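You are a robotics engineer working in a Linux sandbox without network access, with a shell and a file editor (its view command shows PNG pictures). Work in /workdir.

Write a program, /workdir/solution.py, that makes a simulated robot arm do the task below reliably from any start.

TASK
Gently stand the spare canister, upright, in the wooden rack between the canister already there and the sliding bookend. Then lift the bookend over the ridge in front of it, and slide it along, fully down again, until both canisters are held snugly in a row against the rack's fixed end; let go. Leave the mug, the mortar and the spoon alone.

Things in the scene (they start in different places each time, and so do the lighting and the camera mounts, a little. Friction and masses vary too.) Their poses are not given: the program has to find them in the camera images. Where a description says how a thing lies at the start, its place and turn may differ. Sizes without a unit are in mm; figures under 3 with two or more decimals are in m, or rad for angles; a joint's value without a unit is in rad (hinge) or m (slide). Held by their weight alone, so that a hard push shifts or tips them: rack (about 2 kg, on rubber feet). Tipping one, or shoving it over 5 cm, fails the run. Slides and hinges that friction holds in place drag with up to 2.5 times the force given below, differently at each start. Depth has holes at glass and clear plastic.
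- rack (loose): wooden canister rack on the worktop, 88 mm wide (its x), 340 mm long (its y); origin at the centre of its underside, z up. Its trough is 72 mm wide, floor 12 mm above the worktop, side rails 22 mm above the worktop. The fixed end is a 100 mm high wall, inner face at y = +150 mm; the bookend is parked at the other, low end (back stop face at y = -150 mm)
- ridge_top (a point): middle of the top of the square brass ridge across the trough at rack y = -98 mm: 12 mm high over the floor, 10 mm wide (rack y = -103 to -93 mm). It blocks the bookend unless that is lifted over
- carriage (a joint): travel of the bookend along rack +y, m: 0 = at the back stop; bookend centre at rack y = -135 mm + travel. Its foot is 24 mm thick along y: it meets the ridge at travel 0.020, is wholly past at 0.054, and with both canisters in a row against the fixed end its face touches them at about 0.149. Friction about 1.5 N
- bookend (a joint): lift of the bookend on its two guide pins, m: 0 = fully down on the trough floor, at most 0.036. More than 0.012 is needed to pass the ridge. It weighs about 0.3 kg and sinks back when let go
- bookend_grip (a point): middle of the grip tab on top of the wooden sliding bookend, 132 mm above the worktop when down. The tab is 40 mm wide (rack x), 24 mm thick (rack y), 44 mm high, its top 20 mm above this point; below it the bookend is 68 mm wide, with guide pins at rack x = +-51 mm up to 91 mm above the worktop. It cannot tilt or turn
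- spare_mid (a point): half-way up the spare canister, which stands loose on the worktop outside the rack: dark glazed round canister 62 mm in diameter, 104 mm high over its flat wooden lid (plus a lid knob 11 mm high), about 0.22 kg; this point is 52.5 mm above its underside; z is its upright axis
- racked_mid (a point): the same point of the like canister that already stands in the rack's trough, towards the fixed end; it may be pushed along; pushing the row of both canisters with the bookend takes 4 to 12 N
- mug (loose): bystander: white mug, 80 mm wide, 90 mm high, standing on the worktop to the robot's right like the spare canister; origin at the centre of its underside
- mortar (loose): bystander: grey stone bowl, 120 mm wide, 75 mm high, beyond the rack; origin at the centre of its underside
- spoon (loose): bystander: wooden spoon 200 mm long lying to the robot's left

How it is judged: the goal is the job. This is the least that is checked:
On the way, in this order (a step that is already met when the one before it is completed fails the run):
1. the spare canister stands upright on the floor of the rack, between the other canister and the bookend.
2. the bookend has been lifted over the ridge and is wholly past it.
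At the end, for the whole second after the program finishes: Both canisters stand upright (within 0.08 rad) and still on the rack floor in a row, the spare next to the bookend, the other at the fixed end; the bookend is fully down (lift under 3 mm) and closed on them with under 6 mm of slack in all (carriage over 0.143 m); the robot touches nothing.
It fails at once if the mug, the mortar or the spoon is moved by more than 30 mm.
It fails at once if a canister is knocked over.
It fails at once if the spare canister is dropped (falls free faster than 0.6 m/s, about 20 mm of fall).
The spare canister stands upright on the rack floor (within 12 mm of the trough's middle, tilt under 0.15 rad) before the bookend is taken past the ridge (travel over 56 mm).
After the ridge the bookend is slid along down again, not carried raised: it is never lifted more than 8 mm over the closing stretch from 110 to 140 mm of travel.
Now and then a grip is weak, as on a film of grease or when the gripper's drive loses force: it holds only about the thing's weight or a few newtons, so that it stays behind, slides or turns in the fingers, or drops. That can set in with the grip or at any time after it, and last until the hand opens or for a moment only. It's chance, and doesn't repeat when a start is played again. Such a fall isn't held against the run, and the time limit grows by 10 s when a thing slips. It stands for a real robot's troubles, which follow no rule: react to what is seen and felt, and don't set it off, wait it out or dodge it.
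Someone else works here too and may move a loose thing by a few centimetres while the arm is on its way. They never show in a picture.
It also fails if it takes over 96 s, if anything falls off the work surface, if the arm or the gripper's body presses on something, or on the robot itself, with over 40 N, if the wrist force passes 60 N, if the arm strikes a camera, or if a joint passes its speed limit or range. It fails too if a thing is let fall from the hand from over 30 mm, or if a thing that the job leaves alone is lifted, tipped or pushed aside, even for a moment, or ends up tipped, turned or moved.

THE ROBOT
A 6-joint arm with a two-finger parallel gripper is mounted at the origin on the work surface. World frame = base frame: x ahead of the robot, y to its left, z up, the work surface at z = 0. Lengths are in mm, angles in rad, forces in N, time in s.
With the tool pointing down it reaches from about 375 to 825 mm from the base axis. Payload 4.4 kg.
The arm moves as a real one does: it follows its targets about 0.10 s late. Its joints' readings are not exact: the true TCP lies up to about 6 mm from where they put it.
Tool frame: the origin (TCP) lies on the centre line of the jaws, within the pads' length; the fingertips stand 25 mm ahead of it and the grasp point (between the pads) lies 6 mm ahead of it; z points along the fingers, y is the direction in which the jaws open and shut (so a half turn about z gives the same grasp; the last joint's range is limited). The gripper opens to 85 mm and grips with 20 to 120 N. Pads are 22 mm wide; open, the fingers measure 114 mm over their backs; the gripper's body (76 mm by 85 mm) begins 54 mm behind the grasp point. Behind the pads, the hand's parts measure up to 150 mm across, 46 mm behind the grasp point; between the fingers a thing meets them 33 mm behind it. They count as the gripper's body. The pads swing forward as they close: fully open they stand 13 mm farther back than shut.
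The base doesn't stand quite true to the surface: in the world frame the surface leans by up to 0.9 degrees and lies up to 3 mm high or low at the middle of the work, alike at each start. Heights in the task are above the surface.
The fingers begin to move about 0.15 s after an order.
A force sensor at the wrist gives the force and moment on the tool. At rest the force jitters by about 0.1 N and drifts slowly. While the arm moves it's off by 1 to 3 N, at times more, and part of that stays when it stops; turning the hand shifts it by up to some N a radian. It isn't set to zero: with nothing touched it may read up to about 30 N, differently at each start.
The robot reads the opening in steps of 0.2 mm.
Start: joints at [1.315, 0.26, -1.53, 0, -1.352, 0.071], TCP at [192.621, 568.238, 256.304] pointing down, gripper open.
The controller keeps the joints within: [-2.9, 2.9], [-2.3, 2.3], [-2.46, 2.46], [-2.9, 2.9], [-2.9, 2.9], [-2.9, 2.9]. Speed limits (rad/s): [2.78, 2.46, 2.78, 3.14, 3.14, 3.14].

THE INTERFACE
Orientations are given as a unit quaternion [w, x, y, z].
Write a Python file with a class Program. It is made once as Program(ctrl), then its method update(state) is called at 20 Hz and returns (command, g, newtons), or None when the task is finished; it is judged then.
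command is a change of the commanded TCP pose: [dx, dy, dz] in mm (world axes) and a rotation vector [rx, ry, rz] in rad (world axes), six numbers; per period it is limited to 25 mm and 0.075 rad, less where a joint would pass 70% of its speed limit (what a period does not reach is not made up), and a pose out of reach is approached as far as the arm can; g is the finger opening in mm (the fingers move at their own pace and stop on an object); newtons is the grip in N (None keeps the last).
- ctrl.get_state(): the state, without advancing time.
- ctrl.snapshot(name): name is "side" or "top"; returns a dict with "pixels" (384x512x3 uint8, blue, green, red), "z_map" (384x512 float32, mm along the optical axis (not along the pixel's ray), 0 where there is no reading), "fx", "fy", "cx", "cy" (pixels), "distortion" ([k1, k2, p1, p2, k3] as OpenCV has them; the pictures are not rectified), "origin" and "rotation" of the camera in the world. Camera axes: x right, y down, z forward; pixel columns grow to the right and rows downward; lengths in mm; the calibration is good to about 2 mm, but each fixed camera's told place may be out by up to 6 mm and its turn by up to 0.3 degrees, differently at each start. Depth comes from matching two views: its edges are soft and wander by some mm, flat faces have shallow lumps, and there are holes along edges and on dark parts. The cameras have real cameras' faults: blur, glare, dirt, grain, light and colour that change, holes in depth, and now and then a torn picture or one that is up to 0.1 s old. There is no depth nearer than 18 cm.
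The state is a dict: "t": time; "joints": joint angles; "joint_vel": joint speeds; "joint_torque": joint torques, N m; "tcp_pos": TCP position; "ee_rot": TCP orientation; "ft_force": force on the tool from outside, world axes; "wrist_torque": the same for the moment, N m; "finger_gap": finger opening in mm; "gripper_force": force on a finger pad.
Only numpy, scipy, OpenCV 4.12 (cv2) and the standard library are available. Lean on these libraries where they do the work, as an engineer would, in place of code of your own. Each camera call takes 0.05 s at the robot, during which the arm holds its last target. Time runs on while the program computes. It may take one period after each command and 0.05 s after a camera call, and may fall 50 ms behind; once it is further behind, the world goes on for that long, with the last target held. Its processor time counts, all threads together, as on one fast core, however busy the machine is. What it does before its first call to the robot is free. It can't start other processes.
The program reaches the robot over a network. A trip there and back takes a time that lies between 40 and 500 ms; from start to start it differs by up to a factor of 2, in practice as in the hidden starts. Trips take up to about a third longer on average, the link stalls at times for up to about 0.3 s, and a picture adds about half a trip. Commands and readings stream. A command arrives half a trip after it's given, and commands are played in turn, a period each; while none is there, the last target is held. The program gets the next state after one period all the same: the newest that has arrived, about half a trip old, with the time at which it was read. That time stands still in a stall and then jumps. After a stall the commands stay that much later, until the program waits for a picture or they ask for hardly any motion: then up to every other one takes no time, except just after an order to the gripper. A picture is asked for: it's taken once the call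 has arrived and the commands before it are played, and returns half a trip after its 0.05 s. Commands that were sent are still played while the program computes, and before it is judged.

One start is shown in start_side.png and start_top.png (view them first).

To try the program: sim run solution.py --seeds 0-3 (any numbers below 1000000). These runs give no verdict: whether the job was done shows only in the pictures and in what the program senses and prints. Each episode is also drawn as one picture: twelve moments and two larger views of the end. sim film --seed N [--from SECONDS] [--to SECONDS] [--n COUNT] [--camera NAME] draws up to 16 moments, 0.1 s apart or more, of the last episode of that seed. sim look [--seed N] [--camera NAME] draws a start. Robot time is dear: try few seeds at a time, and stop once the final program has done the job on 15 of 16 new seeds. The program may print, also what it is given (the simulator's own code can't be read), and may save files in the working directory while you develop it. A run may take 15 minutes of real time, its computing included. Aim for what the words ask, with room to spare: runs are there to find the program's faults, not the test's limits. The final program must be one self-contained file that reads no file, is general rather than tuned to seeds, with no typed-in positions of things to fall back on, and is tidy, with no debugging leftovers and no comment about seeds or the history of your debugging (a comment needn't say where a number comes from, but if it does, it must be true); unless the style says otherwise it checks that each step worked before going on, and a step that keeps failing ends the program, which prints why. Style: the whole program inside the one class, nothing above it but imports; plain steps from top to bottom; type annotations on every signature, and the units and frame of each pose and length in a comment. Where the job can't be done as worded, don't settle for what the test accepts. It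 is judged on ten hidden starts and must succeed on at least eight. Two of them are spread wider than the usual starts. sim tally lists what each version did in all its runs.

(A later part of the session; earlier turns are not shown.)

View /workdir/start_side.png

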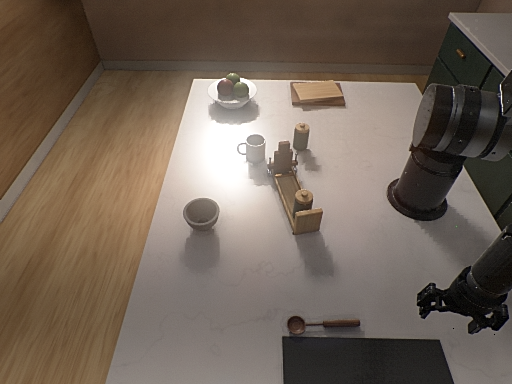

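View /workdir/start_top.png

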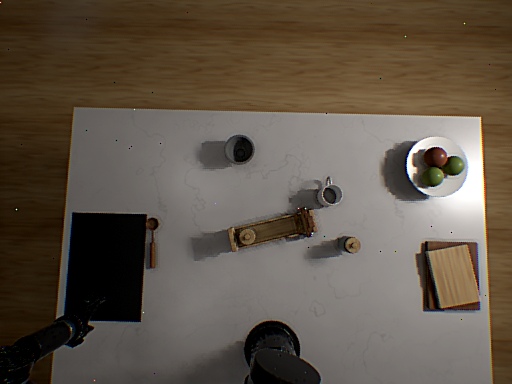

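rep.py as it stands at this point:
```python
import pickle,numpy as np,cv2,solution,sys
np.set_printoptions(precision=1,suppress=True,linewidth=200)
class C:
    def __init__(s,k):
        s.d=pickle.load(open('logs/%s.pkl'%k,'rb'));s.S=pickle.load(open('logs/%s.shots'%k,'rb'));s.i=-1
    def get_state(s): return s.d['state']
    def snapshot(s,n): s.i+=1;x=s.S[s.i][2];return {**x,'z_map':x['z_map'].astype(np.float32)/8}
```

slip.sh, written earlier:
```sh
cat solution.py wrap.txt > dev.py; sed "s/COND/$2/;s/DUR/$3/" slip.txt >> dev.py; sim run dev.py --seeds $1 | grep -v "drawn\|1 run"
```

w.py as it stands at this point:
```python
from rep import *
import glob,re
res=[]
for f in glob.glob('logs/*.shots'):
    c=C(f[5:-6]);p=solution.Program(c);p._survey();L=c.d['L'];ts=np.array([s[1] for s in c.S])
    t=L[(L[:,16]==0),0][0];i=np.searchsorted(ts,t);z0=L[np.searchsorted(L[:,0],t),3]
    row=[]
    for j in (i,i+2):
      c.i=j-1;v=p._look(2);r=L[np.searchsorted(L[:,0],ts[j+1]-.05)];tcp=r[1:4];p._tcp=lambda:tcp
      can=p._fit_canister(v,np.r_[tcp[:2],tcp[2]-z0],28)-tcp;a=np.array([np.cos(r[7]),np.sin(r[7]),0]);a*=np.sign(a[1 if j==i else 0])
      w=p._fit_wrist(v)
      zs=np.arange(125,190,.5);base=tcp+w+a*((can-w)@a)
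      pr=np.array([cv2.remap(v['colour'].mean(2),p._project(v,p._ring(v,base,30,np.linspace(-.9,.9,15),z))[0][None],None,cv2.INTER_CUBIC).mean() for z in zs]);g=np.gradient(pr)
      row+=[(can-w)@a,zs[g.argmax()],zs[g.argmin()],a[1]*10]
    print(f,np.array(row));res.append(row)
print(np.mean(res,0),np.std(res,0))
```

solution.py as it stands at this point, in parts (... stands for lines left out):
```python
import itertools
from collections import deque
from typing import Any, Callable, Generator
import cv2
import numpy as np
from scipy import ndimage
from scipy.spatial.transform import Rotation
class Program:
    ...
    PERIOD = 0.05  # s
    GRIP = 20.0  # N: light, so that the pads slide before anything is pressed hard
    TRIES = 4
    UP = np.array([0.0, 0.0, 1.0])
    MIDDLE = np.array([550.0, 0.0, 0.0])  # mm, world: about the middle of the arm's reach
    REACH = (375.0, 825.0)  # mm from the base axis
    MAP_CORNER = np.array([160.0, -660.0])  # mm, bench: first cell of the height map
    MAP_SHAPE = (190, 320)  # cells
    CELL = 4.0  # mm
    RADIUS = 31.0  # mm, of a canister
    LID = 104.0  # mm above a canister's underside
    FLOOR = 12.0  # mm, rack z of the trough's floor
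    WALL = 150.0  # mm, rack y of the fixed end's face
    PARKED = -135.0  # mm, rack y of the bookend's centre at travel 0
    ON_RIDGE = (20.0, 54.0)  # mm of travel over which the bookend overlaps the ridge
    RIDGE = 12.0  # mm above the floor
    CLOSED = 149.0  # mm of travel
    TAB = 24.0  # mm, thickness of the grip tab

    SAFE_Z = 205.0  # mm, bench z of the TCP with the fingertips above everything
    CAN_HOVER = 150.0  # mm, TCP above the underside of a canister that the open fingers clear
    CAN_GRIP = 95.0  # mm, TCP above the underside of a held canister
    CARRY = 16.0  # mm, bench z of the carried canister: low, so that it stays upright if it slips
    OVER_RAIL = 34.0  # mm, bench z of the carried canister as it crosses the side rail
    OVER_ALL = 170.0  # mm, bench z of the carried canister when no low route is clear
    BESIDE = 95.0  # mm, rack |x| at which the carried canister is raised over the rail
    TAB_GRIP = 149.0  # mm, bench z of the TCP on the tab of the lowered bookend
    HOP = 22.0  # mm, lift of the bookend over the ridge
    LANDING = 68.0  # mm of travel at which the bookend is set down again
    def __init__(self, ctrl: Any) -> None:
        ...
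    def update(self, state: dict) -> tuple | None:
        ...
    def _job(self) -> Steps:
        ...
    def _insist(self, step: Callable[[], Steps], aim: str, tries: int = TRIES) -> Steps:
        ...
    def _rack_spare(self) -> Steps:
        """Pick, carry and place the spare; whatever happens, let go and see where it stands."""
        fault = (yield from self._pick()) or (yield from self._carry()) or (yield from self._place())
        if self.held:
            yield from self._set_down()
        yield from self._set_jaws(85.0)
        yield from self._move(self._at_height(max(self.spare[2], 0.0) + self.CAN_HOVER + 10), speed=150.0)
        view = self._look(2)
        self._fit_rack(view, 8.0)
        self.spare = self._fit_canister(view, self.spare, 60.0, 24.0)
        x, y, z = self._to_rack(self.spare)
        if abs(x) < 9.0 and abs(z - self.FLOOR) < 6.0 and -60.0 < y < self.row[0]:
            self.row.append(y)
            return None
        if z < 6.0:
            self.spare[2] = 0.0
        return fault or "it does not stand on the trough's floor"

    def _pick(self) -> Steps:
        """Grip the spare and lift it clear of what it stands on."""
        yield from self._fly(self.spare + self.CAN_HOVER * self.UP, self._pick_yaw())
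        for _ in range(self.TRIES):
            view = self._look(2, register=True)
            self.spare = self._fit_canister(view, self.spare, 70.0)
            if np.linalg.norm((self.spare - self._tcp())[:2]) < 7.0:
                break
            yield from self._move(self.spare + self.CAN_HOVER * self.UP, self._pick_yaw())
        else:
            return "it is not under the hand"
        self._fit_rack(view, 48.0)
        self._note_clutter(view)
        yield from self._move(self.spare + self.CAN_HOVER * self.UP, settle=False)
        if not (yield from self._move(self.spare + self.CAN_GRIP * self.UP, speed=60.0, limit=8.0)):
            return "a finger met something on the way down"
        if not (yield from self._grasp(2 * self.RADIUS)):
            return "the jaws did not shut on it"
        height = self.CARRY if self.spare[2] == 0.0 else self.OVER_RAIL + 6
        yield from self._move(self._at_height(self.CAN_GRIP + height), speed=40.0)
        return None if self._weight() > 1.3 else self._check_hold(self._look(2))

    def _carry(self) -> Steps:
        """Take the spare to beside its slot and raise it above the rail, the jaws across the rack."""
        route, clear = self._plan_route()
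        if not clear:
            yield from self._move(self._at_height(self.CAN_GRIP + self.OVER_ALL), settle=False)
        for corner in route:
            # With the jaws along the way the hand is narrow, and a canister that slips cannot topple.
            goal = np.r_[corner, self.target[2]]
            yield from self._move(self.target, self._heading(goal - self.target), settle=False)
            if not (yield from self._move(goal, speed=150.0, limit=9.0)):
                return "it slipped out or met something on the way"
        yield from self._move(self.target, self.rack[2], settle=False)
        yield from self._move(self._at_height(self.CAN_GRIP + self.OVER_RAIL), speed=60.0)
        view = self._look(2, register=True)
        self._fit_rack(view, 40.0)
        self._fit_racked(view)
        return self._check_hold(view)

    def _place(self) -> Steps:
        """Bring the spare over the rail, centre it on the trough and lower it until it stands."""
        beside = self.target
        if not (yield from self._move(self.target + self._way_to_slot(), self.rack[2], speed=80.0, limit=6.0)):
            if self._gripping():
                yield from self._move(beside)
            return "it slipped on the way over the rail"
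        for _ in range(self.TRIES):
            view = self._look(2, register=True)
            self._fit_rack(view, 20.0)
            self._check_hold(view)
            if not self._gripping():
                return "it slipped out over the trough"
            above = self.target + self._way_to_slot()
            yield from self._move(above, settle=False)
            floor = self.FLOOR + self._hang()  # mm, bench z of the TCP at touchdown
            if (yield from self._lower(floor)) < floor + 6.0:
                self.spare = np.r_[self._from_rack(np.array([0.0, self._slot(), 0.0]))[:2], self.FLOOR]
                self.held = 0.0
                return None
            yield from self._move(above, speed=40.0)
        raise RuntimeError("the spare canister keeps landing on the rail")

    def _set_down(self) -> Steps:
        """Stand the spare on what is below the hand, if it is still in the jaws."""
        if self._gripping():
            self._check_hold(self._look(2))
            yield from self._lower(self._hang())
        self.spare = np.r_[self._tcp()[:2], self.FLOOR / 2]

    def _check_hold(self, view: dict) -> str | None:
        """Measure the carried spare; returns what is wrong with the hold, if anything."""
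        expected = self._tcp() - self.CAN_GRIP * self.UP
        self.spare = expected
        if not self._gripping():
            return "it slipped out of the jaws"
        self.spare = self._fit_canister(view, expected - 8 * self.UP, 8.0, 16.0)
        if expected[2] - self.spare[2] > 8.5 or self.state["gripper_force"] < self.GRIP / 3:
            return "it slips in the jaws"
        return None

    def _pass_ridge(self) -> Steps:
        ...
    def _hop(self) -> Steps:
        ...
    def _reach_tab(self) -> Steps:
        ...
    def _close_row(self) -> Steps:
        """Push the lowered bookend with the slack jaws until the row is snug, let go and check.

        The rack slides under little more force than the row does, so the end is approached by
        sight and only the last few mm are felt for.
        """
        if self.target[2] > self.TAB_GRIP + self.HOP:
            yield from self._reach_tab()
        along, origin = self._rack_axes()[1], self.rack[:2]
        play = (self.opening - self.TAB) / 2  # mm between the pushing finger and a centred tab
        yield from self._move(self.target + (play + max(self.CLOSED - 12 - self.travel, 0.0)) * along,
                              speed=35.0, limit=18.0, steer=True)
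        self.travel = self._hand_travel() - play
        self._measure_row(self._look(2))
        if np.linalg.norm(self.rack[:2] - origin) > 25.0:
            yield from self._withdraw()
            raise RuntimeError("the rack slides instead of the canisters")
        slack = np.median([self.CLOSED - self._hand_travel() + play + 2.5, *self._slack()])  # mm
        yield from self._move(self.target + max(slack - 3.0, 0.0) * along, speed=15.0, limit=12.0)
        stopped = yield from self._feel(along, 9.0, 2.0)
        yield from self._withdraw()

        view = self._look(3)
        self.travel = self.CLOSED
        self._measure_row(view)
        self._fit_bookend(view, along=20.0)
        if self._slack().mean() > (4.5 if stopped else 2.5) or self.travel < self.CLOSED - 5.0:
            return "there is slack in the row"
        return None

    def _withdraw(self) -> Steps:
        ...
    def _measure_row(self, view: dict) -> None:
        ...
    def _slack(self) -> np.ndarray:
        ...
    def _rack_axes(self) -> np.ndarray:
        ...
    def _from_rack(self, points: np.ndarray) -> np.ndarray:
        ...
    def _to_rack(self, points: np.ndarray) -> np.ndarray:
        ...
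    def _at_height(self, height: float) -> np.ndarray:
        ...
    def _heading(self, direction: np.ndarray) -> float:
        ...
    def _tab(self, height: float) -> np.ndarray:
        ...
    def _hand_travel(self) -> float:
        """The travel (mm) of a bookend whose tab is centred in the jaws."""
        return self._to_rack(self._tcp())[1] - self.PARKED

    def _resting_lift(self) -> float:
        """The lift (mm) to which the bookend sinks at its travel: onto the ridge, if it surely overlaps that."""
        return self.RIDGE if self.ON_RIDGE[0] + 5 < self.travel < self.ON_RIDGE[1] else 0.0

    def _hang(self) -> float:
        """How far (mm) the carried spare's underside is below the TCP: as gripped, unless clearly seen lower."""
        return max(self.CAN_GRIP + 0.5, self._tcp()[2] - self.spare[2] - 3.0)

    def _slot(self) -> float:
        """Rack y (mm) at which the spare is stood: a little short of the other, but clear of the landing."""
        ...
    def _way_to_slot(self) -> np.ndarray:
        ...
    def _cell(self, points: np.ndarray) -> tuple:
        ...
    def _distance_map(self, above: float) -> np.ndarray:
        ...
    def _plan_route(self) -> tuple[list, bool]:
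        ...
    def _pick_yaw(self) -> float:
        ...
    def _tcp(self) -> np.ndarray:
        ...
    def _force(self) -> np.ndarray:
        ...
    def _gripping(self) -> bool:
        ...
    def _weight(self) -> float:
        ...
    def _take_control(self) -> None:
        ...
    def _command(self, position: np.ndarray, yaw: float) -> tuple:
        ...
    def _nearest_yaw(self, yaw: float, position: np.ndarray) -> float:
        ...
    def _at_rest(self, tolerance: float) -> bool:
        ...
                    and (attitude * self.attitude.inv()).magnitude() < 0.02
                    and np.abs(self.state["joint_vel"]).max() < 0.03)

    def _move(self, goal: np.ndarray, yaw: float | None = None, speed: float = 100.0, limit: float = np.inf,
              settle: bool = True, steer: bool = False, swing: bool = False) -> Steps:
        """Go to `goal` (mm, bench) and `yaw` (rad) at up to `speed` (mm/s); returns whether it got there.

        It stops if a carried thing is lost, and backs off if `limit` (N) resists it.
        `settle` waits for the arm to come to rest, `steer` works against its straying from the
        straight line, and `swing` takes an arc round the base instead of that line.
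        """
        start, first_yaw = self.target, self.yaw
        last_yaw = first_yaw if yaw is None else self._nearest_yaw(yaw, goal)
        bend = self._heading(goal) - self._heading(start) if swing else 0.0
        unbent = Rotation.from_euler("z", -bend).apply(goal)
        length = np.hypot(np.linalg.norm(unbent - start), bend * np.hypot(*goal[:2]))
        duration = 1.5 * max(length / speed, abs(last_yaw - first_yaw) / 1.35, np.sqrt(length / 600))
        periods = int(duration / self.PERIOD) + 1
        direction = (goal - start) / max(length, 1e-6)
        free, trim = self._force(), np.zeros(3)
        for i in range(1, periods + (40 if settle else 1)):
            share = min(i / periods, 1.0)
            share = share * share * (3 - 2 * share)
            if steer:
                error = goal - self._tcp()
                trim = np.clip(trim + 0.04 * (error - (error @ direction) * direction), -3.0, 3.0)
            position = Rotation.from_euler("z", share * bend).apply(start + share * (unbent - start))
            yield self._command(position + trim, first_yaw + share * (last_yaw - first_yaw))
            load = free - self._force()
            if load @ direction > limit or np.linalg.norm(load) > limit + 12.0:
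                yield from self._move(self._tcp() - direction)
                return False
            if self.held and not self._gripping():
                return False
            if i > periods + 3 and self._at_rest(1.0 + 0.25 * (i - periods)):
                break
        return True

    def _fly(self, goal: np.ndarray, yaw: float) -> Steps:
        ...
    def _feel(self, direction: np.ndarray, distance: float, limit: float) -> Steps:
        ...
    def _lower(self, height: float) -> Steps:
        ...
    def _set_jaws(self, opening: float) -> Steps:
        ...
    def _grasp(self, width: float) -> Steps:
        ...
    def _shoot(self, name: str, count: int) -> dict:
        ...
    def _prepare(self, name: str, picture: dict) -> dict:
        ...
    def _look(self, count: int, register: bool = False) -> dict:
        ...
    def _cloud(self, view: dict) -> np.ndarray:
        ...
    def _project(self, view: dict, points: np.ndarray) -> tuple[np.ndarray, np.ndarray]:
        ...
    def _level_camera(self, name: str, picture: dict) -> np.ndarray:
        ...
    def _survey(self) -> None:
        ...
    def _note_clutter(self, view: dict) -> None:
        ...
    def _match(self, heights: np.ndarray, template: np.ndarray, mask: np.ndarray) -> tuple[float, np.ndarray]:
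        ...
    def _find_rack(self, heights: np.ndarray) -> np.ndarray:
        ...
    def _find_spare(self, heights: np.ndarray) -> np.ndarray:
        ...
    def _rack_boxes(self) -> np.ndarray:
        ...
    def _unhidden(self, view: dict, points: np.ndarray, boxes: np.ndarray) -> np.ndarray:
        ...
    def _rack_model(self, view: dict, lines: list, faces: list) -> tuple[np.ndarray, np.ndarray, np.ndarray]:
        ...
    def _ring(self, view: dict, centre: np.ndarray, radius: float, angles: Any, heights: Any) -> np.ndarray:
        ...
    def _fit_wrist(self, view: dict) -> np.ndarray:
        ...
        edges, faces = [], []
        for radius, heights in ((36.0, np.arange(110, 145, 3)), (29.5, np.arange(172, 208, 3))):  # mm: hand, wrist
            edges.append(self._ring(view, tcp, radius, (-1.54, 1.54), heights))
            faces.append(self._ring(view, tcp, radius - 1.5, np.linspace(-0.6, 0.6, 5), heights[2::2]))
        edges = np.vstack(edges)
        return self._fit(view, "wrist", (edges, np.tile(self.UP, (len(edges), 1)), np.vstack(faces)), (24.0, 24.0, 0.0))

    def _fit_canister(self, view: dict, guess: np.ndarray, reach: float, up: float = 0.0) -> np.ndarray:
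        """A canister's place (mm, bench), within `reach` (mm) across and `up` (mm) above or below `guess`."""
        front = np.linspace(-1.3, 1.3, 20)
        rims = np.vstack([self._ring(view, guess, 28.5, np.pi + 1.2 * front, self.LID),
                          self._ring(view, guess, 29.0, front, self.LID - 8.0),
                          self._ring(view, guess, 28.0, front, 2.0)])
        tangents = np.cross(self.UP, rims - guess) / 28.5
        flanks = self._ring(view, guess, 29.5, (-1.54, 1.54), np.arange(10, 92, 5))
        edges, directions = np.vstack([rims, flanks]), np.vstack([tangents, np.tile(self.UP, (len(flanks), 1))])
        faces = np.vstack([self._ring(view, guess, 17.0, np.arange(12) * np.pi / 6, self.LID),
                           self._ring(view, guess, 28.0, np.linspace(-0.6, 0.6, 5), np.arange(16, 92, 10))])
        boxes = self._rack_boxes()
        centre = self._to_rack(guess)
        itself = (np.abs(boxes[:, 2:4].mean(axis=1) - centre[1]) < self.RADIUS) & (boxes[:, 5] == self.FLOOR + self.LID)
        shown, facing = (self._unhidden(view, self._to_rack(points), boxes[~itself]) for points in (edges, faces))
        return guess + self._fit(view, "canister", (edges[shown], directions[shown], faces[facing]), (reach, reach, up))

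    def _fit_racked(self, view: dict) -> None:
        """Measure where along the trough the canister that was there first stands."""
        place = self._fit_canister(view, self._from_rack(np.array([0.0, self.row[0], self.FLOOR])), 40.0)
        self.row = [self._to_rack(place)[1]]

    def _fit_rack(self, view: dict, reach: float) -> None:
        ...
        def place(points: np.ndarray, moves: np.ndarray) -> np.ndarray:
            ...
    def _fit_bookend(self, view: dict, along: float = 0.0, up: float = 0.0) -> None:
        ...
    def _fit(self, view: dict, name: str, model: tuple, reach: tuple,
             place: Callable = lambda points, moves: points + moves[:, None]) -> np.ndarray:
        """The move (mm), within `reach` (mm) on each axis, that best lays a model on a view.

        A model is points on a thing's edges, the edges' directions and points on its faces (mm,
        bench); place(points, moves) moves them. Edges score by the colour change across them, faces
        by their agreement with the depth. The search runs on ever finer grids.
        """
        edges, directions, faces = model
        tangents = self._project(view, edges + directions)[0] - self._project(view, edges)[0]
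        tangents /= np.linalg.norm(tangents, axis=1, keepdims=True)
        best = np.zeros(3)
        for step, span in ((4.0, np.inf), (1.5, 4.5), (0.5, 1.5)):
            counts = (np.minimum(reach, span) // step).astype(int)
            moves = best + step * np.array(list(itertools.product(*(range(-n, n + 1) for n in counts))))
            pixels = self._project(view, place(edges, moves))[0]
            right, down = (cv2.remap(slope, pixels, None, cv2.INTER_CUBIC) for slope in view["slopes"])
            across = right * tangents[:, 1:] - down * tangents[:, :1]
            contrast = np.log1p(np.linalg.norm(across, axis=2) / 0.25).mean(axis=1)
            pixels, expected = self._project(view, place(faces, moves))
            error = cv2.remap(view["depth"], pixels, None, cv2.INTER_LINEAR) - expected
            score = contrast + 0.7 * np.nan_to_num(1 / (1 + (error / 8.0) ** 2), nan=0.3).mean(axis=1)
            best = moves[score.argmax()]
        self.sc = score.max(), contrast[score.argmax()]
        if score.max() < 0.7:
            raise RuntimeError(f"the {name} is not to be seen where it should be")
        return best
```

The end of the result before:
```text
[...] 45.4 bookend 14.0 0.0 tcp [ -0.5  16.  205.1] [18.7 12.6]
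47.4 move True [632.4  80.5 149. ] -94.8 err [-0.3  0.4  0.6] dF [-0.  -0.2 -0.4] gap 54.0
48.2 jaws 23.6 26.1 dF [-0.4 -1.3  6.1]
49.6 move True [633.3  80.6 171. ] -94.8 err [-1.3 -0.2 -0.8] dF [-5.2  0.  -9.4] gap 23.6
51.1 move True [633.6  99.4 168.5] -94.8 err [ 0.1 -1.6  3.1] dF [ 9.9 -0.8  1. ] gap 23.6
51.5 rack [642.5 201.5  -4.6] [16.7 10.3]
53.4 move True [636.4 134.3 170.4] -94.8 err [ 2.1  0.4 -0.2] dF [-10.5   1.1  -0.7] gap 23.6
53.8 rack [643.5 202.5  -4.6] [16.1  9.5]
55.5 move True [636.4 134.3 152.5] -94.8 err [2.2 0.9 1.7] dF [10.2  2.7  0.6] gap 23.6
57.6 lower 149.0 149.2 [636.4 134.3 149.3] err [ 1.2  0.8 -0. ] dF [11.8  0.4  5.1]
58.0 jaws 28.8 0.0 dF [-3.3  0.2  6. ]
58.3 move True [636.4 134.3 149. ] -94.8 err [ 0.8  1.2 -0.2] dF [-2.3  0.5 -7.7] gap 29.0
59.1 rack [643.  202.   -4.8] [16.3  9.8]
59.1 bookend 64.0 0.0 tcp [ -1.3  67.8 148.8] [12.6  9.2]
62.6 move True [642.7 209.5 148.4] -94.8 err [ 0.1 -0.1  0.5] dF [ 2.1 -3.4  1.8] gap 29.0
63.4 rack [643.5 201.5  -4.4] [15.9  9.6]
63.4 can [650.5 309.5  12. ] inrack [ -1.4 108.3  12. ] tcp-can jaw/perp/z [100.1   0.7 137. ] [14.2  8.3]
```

```bash
cd /workdir; sim film --seed 12 --from 15.6 --to 17.9 --n 12 --camera side; sim film --seed 14 --from 21.8 --to 25 --n 12 --camera side; ls -t pics | head -6; grep -A60 "^40.5 rack" B.txt | cut -c1-130
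```

```text
picture: /workdir/pics/part_0_12.png
picture: /workdir/pics/part_1_14.png
part_1_14.png
part_0_12.png
film_29_16.png
film_28_14.png
film_27_12.png
a.png
40.5 rack [667.5  37.   12.3] [13.9  9. ]
42.7 move True [644.9 175.2 102. ] 15.2 err [-0.2  0.3  1.1] dF [-0.2 -0.2 -0.1] gap 85.0
43.6 jaws 0.4 0.4 dF [-0.5  0.5  0.4]
44.6 jaws 84.8 0.0 dF [ 0.3 -1.9 -0.9]
45.9 move True [644.9 175.2 167. ] 15.2 err [1.3 0.4 3.4] dF [0.5 1.5 0.7] gap 85.0
46.7 rack [667.5  37.   12.5] [14.4  9.5]
46.7 can [652.9 119.7   9.5] inrack [ 3.6 83.9  9.5] tcp-can jaw/perp/z [  7.5  55.7 158.3] [13.4 10.1]
49.4 move True [696.2 -92.4 205. ] -77.5 err [0.2 0.6 2.5] dF [ 0.   0.4 -0.6] gap 85.0
50.1 wrist [ 0.5 -1.5  0. ] [21.4 14.8]
50.1 rack [667.5  39.   12.5] [16.4 10.2]
50.1 bookend 1.5 0.0 tcp [ -0.2  -0.2 206.2] [19.1 12.5]
50.1 bookend 1.5 0.0 tcp [ -0.2  -0.2 206.2] [19.1 12.5]
52.1 move True [696.4 -91.3 149. ] -77.5 err [-0.1  0.7  0.6] dF [ 0.1 -0.  -0.1] gap 54.0
52.9 jaws 23.6 26.2 dF [-0.2  1.   5.9]
54.2 move True [697.1 -91.2 171. ] -77.5 err [-0.2  0.3  0.2] dF [-4.4 -0.  -8.9] gap 23.6
55.8 move True [689.3 -60.6 169.7] -77.5 err [ 0.2 -0.5  0.5] dF [ 9.3 -2.   0.3] gap 23.6
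56.2 rack [666.5  39.   12.3] [15.8  9.9]
58.0 move True [682.3 -26.3 170.5] -77.5 err [ 0.1 -0.3  0.6] dF [-3.9 -1.3 -0.5] gap 23.6
58.4 rack [667.   40.   12.3] [15.5  9.5]
59.8 move True [682.3 -26.3 152.5] -77.5 err [0.5 0.4 0.9] dF [2.1 0.6 0.7] gap 23.6
61.6 lower 149.0 149.0 [682.3 -26.3 149.1] err [ 0.1  0.4 -0.1] dF [3.4 1.5 9.4]
62.0 jaws 29.0 0.0 dF [-3.5  0.3  2.2]
62.3 move True [682.3 -26.3 149. ] -77.5 err [ 0.1  0.5 -0.1] dF [-0.8  0.2 -8.1] gap 29.0
63.0 rack [668.   39.5  12.5] [16.2  9.9]
63.0 bookend 67.3 0.0 tcp [ -0.1  68.1 148.9] [15.6  9.8]
66.4 move True [666.5  44.2 148.5] -77.5 err [ 0.3 -0.3  0.5] dF [ 2.1 -1.5  0.3] gap 29.0
67.1 rack [668.   39.5  12.3] [16.1  9.6]
67.1 can [652.1 134.1  12. ] inrack [ 4.7 95.8 12. ] tcp-can jaw/perp/z [ 90.5  -5.3 137. ] [17.1 11.3]
67.1 can [652.1 134.5  12. ] inrack [ 4.7 96.2 12. ] tcp-can jaw/perp/z [ 90.9  -5.4 137. ] [14.8 10.5]
68.6 move True [664.2  54.7 148.5] -77.5 err [0.  0.1 0.5] dF [-0.9 -0.5 -1.9] gap 29.0
72.6 jaws 34.0 0.0 dF [-1.   0.8 -0.7]
74.1 move True [662.6  61.5 220. ] -77.5 err [0.6 0.4 1.1] dF [-0.  -0.2  0.1] gap 34.0
75.1 rack [667.5  39.   12.3] [16.2 10. ]
75.1 can [652.1 132.8  12. ] inrack [ 5.  94.9 12. ] tcp-can jaw/perp/z [ 71.5  -4.6 209.2] [18.4 12.6]
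75.1 can [652.  134.5  12. ] inrack [ 5.2 96.6 12. ] tcp-can jaw/perp/z [ 73.2  -4.9 209.2] [16.3 11.5]
75.1 bookend 157.5 0.0 tcp [  0.6 158.4 221.2] [15.8 10.8]
```

View /workdir/pics/part_0_12.png

View /workdir/pics/part_1_14.png

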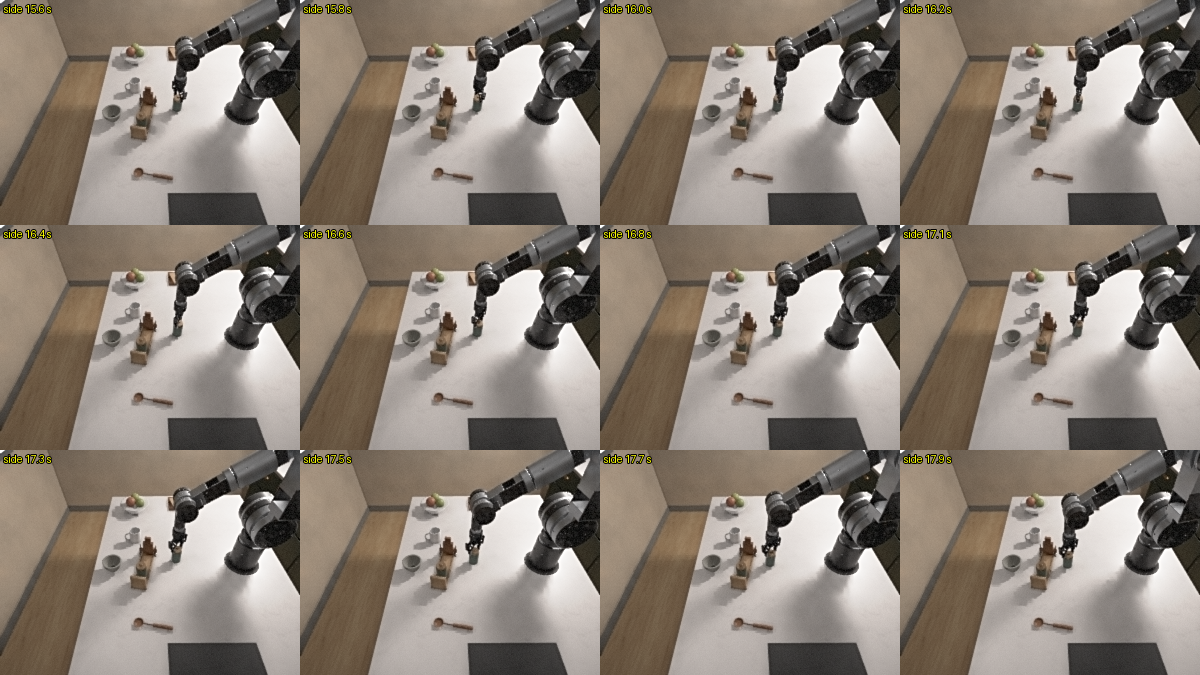

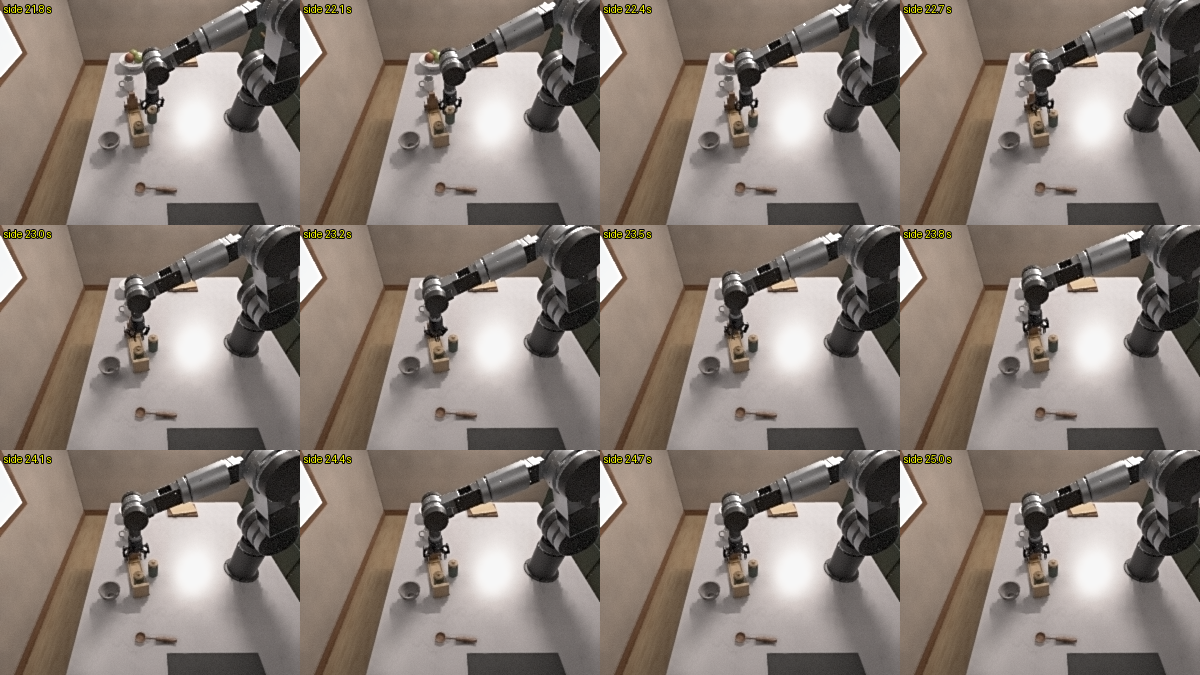

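```bash
cd /workdir; python3 - <<'E'
exec(open('ed.py').read())
rep("CAN_GRIP = 95.0","CAN_GRIP = 94.0")
rep("CARRY = 16.0  # mm, bench z of the carried canister: low, so that it stays upright if it slips","CARRY = 10.0  # mm, bench z of the carried canister: if it slips, it stands up between the pads")
between("        yield from self._move(self._at_height(max(self.spare[2]","    def _pick(",'''        yield from self._move(self._at_height(self.CAN_HOVER + self.OVER_RAIL), speed=150.0)
        view = self._look(2)
        self._fit_rack(view, 20.0)
        self._locate_spare(view, 140.0 if fault else 24.0)
        x, y, z = self._to_rack(self.spare)
        if abs(x) < 10.0 and abs(z - self.FLOOR) < 6.0:
            self.row.append(y)
            return None
        return fault or "it does not stand on the trough's floor"

''')
rep('''            self.spare = self._fit_canister(view, self.spare, 70.0)
''','''            self._locate_spare(view, 70.0)
''')
rep('''                return "it slipped out or met something on the way"
''','''                return "it slipped or met something on the way"
            if self._weight() < 1.0 and (fault := self._check_hold(self._look(2))):
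                return fault
''')
rep("goal, speed=150.0, limit=9.0","goal, speed=130.0, limit=8.0")
rep('''                self.spare = np.r_[self._from_rack(np.array([0.0, self._slot(), 0.0]))[:2], self.FLOOR]
''','')
rep('''        if self.held:
            yield from self._set_down()
''','''        if self._gripping():
            self._check_hold(self._look(2))
            yield from self._lower(self._hang() + self._ground(self._tcp()))
''')
between("    def _set_down","    def _check_hold","")
rep('''    def _hang(self)''','''    def _ground(self, place: np.ndarray) -> float:
        """The bench z (mm) on which a canister lowered at `place` (mm, bench) is expected to stand."""
        return self.FLOOR if (np.abs(self._to_rack(place)[:2]) < [60.0, 190.0]).all() else 0.0

    def _hang(self)''')
rep('''    def _fit_racked(''','''    def _locate_spare(self, view: dict, reach: float) -> None:
        """Find the spare standing within `reach` (mm) of the hand: on the worktop, or in the free trough."""
        guess = np.r_[self._tcp()[:2], 0.0]

        def place(points: np.ndarray, moves: np.ndarray) -> np.ndarray:
            """`points` (mm, bench) after each of the level `moves` (mm); NaN where the spare cannot stand."""
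            x, y, _ = self._to_rack(guess + moves).T
            in_trough = (np.abs(x) < 24.0) & (y > self.PARKED + 60.0) & (y < self.row[0] - 52.0)
            off_rack = (np.abs(x) >= 60.0) | (np.abs(y) >= 190.0)
            ground = np.select([in_trough, off_rack], [self.FLOOR, 0.0], np.nan)
            return points + (moves + np.outer(ground, self.UP))[:, None]

        model = self._canister_model(view, guess + self._ground(guess) * self.UP)
        edges, directions, faces = model
        drop = self._ground(guess) * self.UP
        spare = guess + self._fit(view, "spare canister", (edges - drop, directions, faces - drop), (reach, reach, 0.0), place)
        ground = self._ground(spare)
        self.spare = self._fit_canister(view, spare + ground * self.UP, 6.0, 12.0 if ground else 0.0)

    def _fit_racked(''')
rep('''        model = self._canister_model(view, guess + self._ground(guess) * self.UP)
        edges, directions, faces = model
        drop = self._ground(guess) * self.UP
        spare = guess + self._fit(view, "spare canister", (edges - drop, directions, faces - drop), (reach, reach, 0.0), place)
        ground = self._ground(spare)
        self.spare = self._fit_canister(view, spare + ground * self.UP, 6.0, 12.0 if ground else 0.0)
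''','''        move = self._fit(view, "spare canister", self._canister_model(view, guess), (reach, reach, 0.0), place)
        ground = self._ground(guess + move)
        rough = np.r_[(guess + move)[:2], ground]
        self.spare = self._fit_canister(view, rough, 6.0, 12.0 if ground else 0.0)
''')
rep('''        guess = np.r_[self._tcp()[:2], 0.0]
''','''        guess = np.r_[self._tcp()[:2], self._ground(self._tcp())]
''')
rep("np.outer(ground, self.UP))","np.outer(ground - guess[2], self.UP))")
between("    def _fit_canister(","        front = np","""    def _canister_model(self, view: dict, guess: np.ndarray) -> tuple[np.ndarray, np.ndarray, np.ndarray]:
        \"\"\"A model (see _fit) of the visible parts of a canister placed at `guess` (mm, bench).\"\"\"
""")
rep('''        return guess + self._fit(view, "canister", (edges[shown], directions[shown], faces[facing]), (reach, reach, up))
''','''        return edges[shown], directions[shown], faces[facing]

    def _fit_canister(self, view: dict, guess: np.ndarray, reach: float, up: float = 0.0) -> np.ndarray:
        """A canister's place (mm, bench), within `reach` (mm) across and `up` (mm) above or below `guess`."""
        return guess + self._fit(view, "canister", self._canister_model(view, guess), (reach, reach, up))
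''')
rep("self._slack().mean() >","np.abs(self._slack()).mean() >")
rep("        free, trim = self._force(), np.zeros(3)","        free, gap, trim = self._force(), self.state[\"finger_gap\"], np.zeros(3)")
rep('''            if self.held and not self._gripping():
                return False
            if i >''','''            if self.held and abs(self.state["finger_gap"] - gap) > 2.0:
                return False
            if i >''')
rep("It stops if a carried thing is lost,","It stops if the jaws give on a carried thing,")
rep("score.max() < 0.7","score.max() < 0.8")
save()
E
cat > t5.py <<'E'
from rep import *
import glob
# wide search from a displaced hand position: must still find the spare, not the mug or the racked canister
for f in glob.glob('logs/*.shots'):
    c=C(f[5:-6]);p=solution.Program(c);p._survey();s0=p.spare;c.i=2;v=p._look(2);o=[]
    for d in ((100,0),(-100,0),(0,100),(0,-100)):
        p._tcp=lambda:s0+[*d,150];p._locate_spare(v,140);o.append(np.linalg.norm(p.spare-s0))
    print(f,np.array(o))
E
python3 t5.py
sh slip.sh 12 "can and s.target[2]>103 and p[1]>-200" 99; cp logs/50357.txt A.txt
sh slip.sh 14 "can and s.target[2]>127 and abs(p[0])<80" 0.6; cp logs/51518.txt B.txt
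sh slip.sh 13 "can and s.target[2]>127 and abs(p[0])<45" 99; cp logs/51840.txt C.txt
for f in A B C; do echo == $f; grep -A30 SLIP $f.txt | cut -c1-130; tail -3 $f.txt; done
```

```text
logs/51518.shots [0.5 0.5 0.  0. ]
logs/51840.shots [0.5 0.5 0.5 0.5]
logs/48514.shots [0.5 0.5 0.5 0.5]
logs/49152.shots [0. 0. 0. 0.]
logs/49391.shots [0.5 0.5 0.5 0.5]
logs/49553.shots [0. 0. 0. 0.]
logs/52110.shots [0. 0. 0. 0.]
logs/49446.shots [0.5 0.5 0.5 0.5]
logs/48069.shots [1. 1. 1. 1.]
logs/50857.shots [0.7 0.7 0.7 0.7]
logs/50357.shots [1.1 1.1 1.1 1.1]
logs/51596.shots [1. 1. 1. 1.]
logs/49112.shots [0. 0. 0. 0.]
logs/52096.shots [0.7 0.7 0.7 0.7]
logs/49498.shots [0. 0. 0. 0.]
logs/50135.shots [0.7 0.7 0.7 0.7]
seed 12: ran (69.34 s, 3.78 s of it while the program computed)
  peaks (forces smoothed over 0.04 s; joint_speed as a share of its limit): {'wrist_N': 21.69, 'joint_speed': 0.47}
  printed:
    Failed to stand the spare canister in the rack: it slips in the jaws.
    Done: the bookend is closed on both canisters.
    log 50357
seed 14: ran (71.12 s, 4.31 s of it while the program computed)
  peaks (forces smoothed over 0.04 s; joint_speed as a share of its limit): {'wrist_N': 20.71, 'joint_speed': 0.48}
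  printed:
    Failed to stand the spare canister in the rack: it slipped on the way over the rail.
    Done: the bookend is closed on both canisters.
    log 51518
seed 13: ran (41.41 s, 2.57 s of it while the program computed)
  peaks (forces smoothed over 0.04 s; joint_speed as a share of its limit): {'wrist_N': 51.32, 'joint_speed': 0.41}; upsets: ['spare was moved 32 mm at 6.0 s']
  printed:
    Stopped: the spare canister keeps landing on the rail.
    log 51840
== A
13.7 SLIP
15.2 move True [416. -36. 104.] -60.9 err [0.5 0.3 0.7] dF [ 0.2 -0.3  2.5] gap 62.6
15.8 can [413.9 -36.4   0.7] inrack [-194.9 -112.1    0.7] tcp-can jaw/perp/z [  0.3   2.7 104. ] [17.2 11.5]
16.4 can [414.4 -36.    1.7] inrack [-194.5 -111.5    1.7] tcp-can jaw/perp/z [  0.5   2.  103. ] [17.3 11.6]
16.7 move True [416.  -36.  103.5] -60.9 err [0.4 0.6 1.2] dF [ 0.5 -0.3  0.3] gap 62.6
20.4 lower 100.0 94.3 [416.  -36.   94.4] err [ 0.   0.2 -0.1] dF [0.2 0.2 0.1]
20.9 jaws 84.6 0.0 dF [-0.1  0.2  0. ]
22.1 move True [416. -36. 184.] -60.9 err [1.1 0.1 2.1] dF [0.1 0.1 0.4] gap 85.0
22.7 rack [625.5  37.5 -10.8] [15.7  9.4]
22.7 can [414.  -36.4   0. ] inrack [-194.  -112.1    0. ] tcp-can jaw/perp/z [  0.8   2.4 185. ] [17.8 11.5]
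24.7 move True [414.  -36.4 150. ] -135.5 err [0.5 0.9 2.1] dF [ 0.1 -0.2 -0.2] gap 85.0
25.3 wrist [ 0.5 -0.5  0. ] [20.9 14.4]
25.3 can [413.9 -36.5   0. ] inrack [-193.5 -112.6    0. ] tcp-can jaw/perp/z [ -0.7  -0.7 150.4] [17.6 11.3]
25.3 rack [625.5  38.  -10.8] [15.7  9.5]
27.4 move True [413.9 -36.5  94. ] -135.5 err [-0.4  0.2  0.6] dF [ 0.   0.1 -0.5] gap 85.0
28.0 jaws 61.4 19.2 dF [-0.6  0.9 19.7]
28.8 move True [413.9 -36.5 104. ] -135.5 err [-1.7 -0.3 -0.6] dF [  0.4  -0.9 -21.8] gap 61.2
30.8 move True [512.  60. 104.] -135.5 err [0.4 0.7 0. ] dF [ 0.1  0.2 -0.1] gap 61.2
32.6 move True [532.3  56.5 104. ] -189.7 err [ 2.3  1.2 -1.6] dF [ 0.1  0.1 -0.6] gap 61.2
33.7 move True [532.3  56.5 128. ] -190.8 err [0.7 0.4 2.1] dF [-0.3  0.1  0.4] gap 61.2
34.3 wrist [-1.  2.  0.] [20.5 15.3]
34.3 rack [625.5  36.  -11.1] [16.2 10. ]
34.3 can [641.5 118.7  12. ] inrack [-0.3 84.3 12. ] tcp-can jaw/perp/z [ 95.1  81.3 117.8] [15.5 10.7]
34.3 can [532.9  57.2  37.3] inrack [-95.    2.9  37.3] tcp-can jaw/perp/z [-0.1  0.5 92.5] [19.8 13.7]
36.7 move True [625.3  37.6 128. ] -191.2 err [0.2 0.3 0.4] dF [ 0.3 -0.2  0.2] gap 61.2
37.3 wrist [-0.5  0.5  0. ] [17.8 12.4]
37.3 rack [627.   36.5 -11. ] [13.7  8.9]
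37.3 can [625.   36.9  32.9] inrack [-2.  -0.  32.9] tcp-can jaw/perp/z [-0.3 -1.1 95.5] [18.2 12. ]
38.8 move True [627.6  39.5 110. ] -191.2 err [0.1 0.3 0.8] dF [-0.2 -0.2 -0. ] gap 61.2
40.4 lower 106.5 107.7 [627.6  39.5 107.9] err [ 0.5  0.3 -0.1] dF [-1.7 -0.2  7.8]
40.9 jaws 84.2 0.0 dF [ 1.1  0.2 -5.7]
67.8 can [645.8 151.   12. ] inrack [ -2.  118.6  12. ] tcp-can jaw/perp/z [ 99.2   1.3 209.1] [16.9 11.4]
67.8 can [634.5  86.5  12. ] inrack [-1.3 53.2 12. ] tcp-can jaw/perp/z [ 33.8   0.9 209.1] [16.8 11.4]
67.8 bookend 148.5 0.0 tcp [ -0.4 154.4 221.1] [16.3  9.4]
== B
21.3 SLIP
22.4 move False [655.9  55.8 128. ] -167.5 err [-17.9  -4.    0.3] dF [-0.4  0.   2.1] gap 59.0
22.4 move False [655.5  55.8 128. ] -167.5 err [-14.1  -3.1   0.2] dF [ 0.1  0.  -0.1] gap 51.8
22.5 jaws 44.3 0.0 dF [0.1 0.1 0. ]
23.7 move True [655.5  55.8 184. ] -167.5 err [1.7 0.1 3.3] dF [ 0.5 -0.3 -0.5] gap 85.0
24.5 rack [667.   38.   12.5] [15.9  9.7]
24.5 can [563.7  32.1   0. ] inrack [-102.2   16.6    0. ] tcp-can jaw/perp/z [-95.   -3.5 184.4] [17.5 11.4]
26.6 move True [563.7  32.1 150. ] -167.5 err [-1.6  0.3 -2.8] dF [-0.8  0.5  0.9] gap 85.0
27.4 wrist [0.5 0.5 0. ] [20.3 14.2]
27.4 can [563.7  31.5   0. ] inrack [-101.7   16.4    0. ] tcp-can jaw/perp/z [  0.3  -1.1 150.3] [17.7 11.4]
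27.4 rack [667.   38.5  12.3] [15.5  9.6]
29.6 move True [563.7  31.5  94. ] -167.5 err [-0.2  0.1  0.4] dF [-0.2 -0.2 -0.1] gap 85.0
30.2 jaws 61.4 19.7 dF [-1.7  0.1 18.7]
31.1 move True [563.7  31.5 104. ] -167.5 err [-2.1 -0.2 -1.3] dF [  1.9  -0.1 -20. ] gap 61.2
31.8 can [561.9  30.1   8.1] inrack [-104.5   14.3    8.1] tcp-can jaw/perp/z [-2.3 -1.  97. ] [18.4 12.2]
33.0 move True [563.7  31.5 128. ] -167.7 err [1.3 0.2 3.1] dF [ 0.1  0.  -0.6] gap 61.2
33.8 wrist [-0.5 -1.   0. ] [19.8 13.6]
33.8 rack [667.   39.   12.5] [15.4  9.4]
33.8 can [647.2 136.8  12. ] inrack [ 1.8 99.8 12. ] tcp-can jaw/perp/z [103.5  85.1 116.8] [15.4  9.8]
33.8 can [563.7  32.1  36.3] inrack [-102.4   15.6   36.3] tcp-can jaw/perp/z [-0.4  0.6 92.5] [19.1 12.7]
36.4 move True [663.   55.7 128. ] -167.5 err [0.2 0.4 0.3] dF [-0.   0.3  0.2] gap 61.2
37.1 wrist [-1.   1.5  0. ] [16.7 11.7]
37.1 rack [668.   37.5  12.5] [14.2  9.6]
37.1 can [663.2  56.2  34.8] inrack [-0.7 19.3 34.8] tcp-can jaw/perp/z [-0.   0.  93.5] [18.6 12.6]
38.7 move True [663.9  54.4 110. ] -167.5 err [0.2 0.4 1. ] dF [ 0.   0.1 -0.1] gap 61.2
40.3 lower 106.5 107.2 [663.9  54.4 107.2] err [ 0.4  0.1 -0.1] dF [-0.5 -0.1  9.1]
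40.9 jaws 85.0 0.0 dF [ 0.5 -0.1 -7.5]
42.1 move True [663.9  54.4 184. ] -167.5 err [ 0.9 -0.   2.6] dF [-0.1  0.   0.1] gap 85.0
42.9 rack [668.5  37.5  12.3] [14.3  9.4]
42.9 can [664.8  53.7  13. ] inrack [-0.2 16.6 13. ] tcp-can jaw/perp/z [  0.3  -1.1 171.6] [15.2 10.3]
45.6 move True [696.8 -91.9 205. ] -77.7 err [0.6 1.1 2.3] dF [ 0.9 -0.3 -0.5] gap 85.0
69.5 can [643.  156.8  12. ] inrack [  1.3 117.7  12. ] tcp-can jaw/perp/z [102.5  -1.2 209.2] [16.3 10.6]
69.5 can [655.5  93.2  12. ] inrack [ 0.1 52.9 12. ] tcp-can jaw/perp/z [ 37.7   0.6 209.2] [14.7  9. ]
69.5 bookend 149.5 0.0 tcp [  1.1 150.2 221.2] [17.3 10.4]
== C
25.5 SLIP
26.7 move True [610.7 136.6 128. ] -187.5 err [-0.   0.5  0.3] dF [ 0.  -0.7  0.9] gap 62.6
27.5 wrist [-1.5  1.5  0. ] [16.8 11.8]
27.5 rack [608.  102.5  -7.7] [13.2  9. ]
27.5 can [604.4 134.3  20.9] inrack [-7.8 31.  20.9] tcp-can jaw/perp/z [ -6.1  -3.3 107.5] [14.2  8.2]
28.9 move True [617.  136.7 125.3] -187.5 err [ 0.2  0.1 -1.7] dF [-2.2  0.   6.6] gap 62.6
28.9 move False [617.  136.7 125.3] -187.5 err [ 0.2  0.1 -1.7] dF [-3.6  0.  13.1] gap 62.6
28.9 lower 116.6 123.6 [617.  136.7 125.3] err [ 0.2  0.1 -1.7] dF [-3.6  0.  13.1]
29.6 move True [615.4 136.3 128. ] -187.5 err [ 0.2  0.  -3.2] dF [  4.5  -0.3 -11.8] gap 62.6
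30.4 wrist [1. 0. 0.] [16.3 11.1]
30.4 rack [607.  103.   -7.7] [13.5  9.1]
30.4 can [613.3 132.5  25.4] inrack [ 2.3 30.1 25.4] tcp-can jaw/perp/z [ -2.5  -4.4 104. ] [15.   9.1]
32.2 move True [613.9 138.3 123.7] -187.5 err [-0.3 -0.1 -3.3] dF [ 7.4 -0.2 17.1] gap 62.6
32.2 move False [613.9 138.3 123.7] -187.5 err [-0.3 -0.1 -3.3] dF [ 9.7 -0.3 24.7] gap 62.6
32.2 lower 112.9 120.4 [613.9 138.3 123.7] err [-0.3 -0.1 -3.3] dF [ 9.7 -0.3 24.7]
33.0 move True [612.2 138.  128. ] -187.5 err [-1.9 -0.6 -3.3] dF [ -9.6   0.4 -24.4] gap 62.6
33.9 wrist [-1.  -2.5  0. ] [16.7 11.7]
33.9 rack [608.5 105.   -7.3] [13.2  8.8]
33.9 can [609.5 136.6  26.9] inrack [-3.1 31.5 26.9] tcp-can jaw/perp/z [ -2.2  -2.3 101.5] [13.8  8.2]
35.4 move True [615.7 139.9 120.4] -187.5 err [ 0.4  0.2 -1.5] dF [-7.8  0.4 33.3] gap 62.6
35.4 move False [615.7 139.9 120.4] -187.5 err [ 0.4  0.2 -1.5] dF [-7.5 -0.1 44.9] gap 62.6
35.4 lower 110.5 118.9 [615.7 139.9 120.4] err [ 0.4  0.2 -1.5] dF [-7.5 -0.1 44.9]
36.3 move True [614.1 137.5 128. ] -187.5 err [-1.5  0.3 -2.9] dF [  7.6   0.1 -44.9] gap 62.6
37.1 wrist [-0.5  2.5  0. ] [15.9 11.2]
37.1 rack [608.  103.   -8.3] [13.2  8.9]
37.1 can [613.1 134.   27.5] inrack [ 0.6 31.4 27.5] tcp-can jaw/perp/z [ -0.5  -4.1 101. ] [14.   8.7]
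38.9 move True [614.4 137.7 119.7] -187.5 err [ 0.4  0.  -2.4] dF [-3.   0.3 29.5] gap 62.6
38.9 move False [614.4 137.7 119.7] -187.5 err [ 0.4  0.  -2.4] dF [-2.2 -0.1 40.9] gap 62.6
38.9 lower 110.0 117.2 [614.4 137.7 119.7] err [ 0.4  0.  -2.4] dF [-2.2 -0.1 40.9]
39.9 move True [613.3 137.5 128. ] -187.5 err [-0.6 -0.4 -1. ] dF [  2.    0.3 -41. ] gap 62.6
38.9 move False [614.4 137.7 119.7] -187.5 err [ 0.4  0.  -2.4] dF [-2.2 -0.1 40.9] gap 62.6
38.9 lower 110.0 117.2 [614.4 137.7 119.7] err [ 0.4  0.  -2.4] dF [-2.2 -0.1 40.9]
39.9 move True [613.3 137.5 128. ] -187.5 err [-0.6 -0.4 -1. ] dF [  2.    0.3 -41. ] gap 62.6
```

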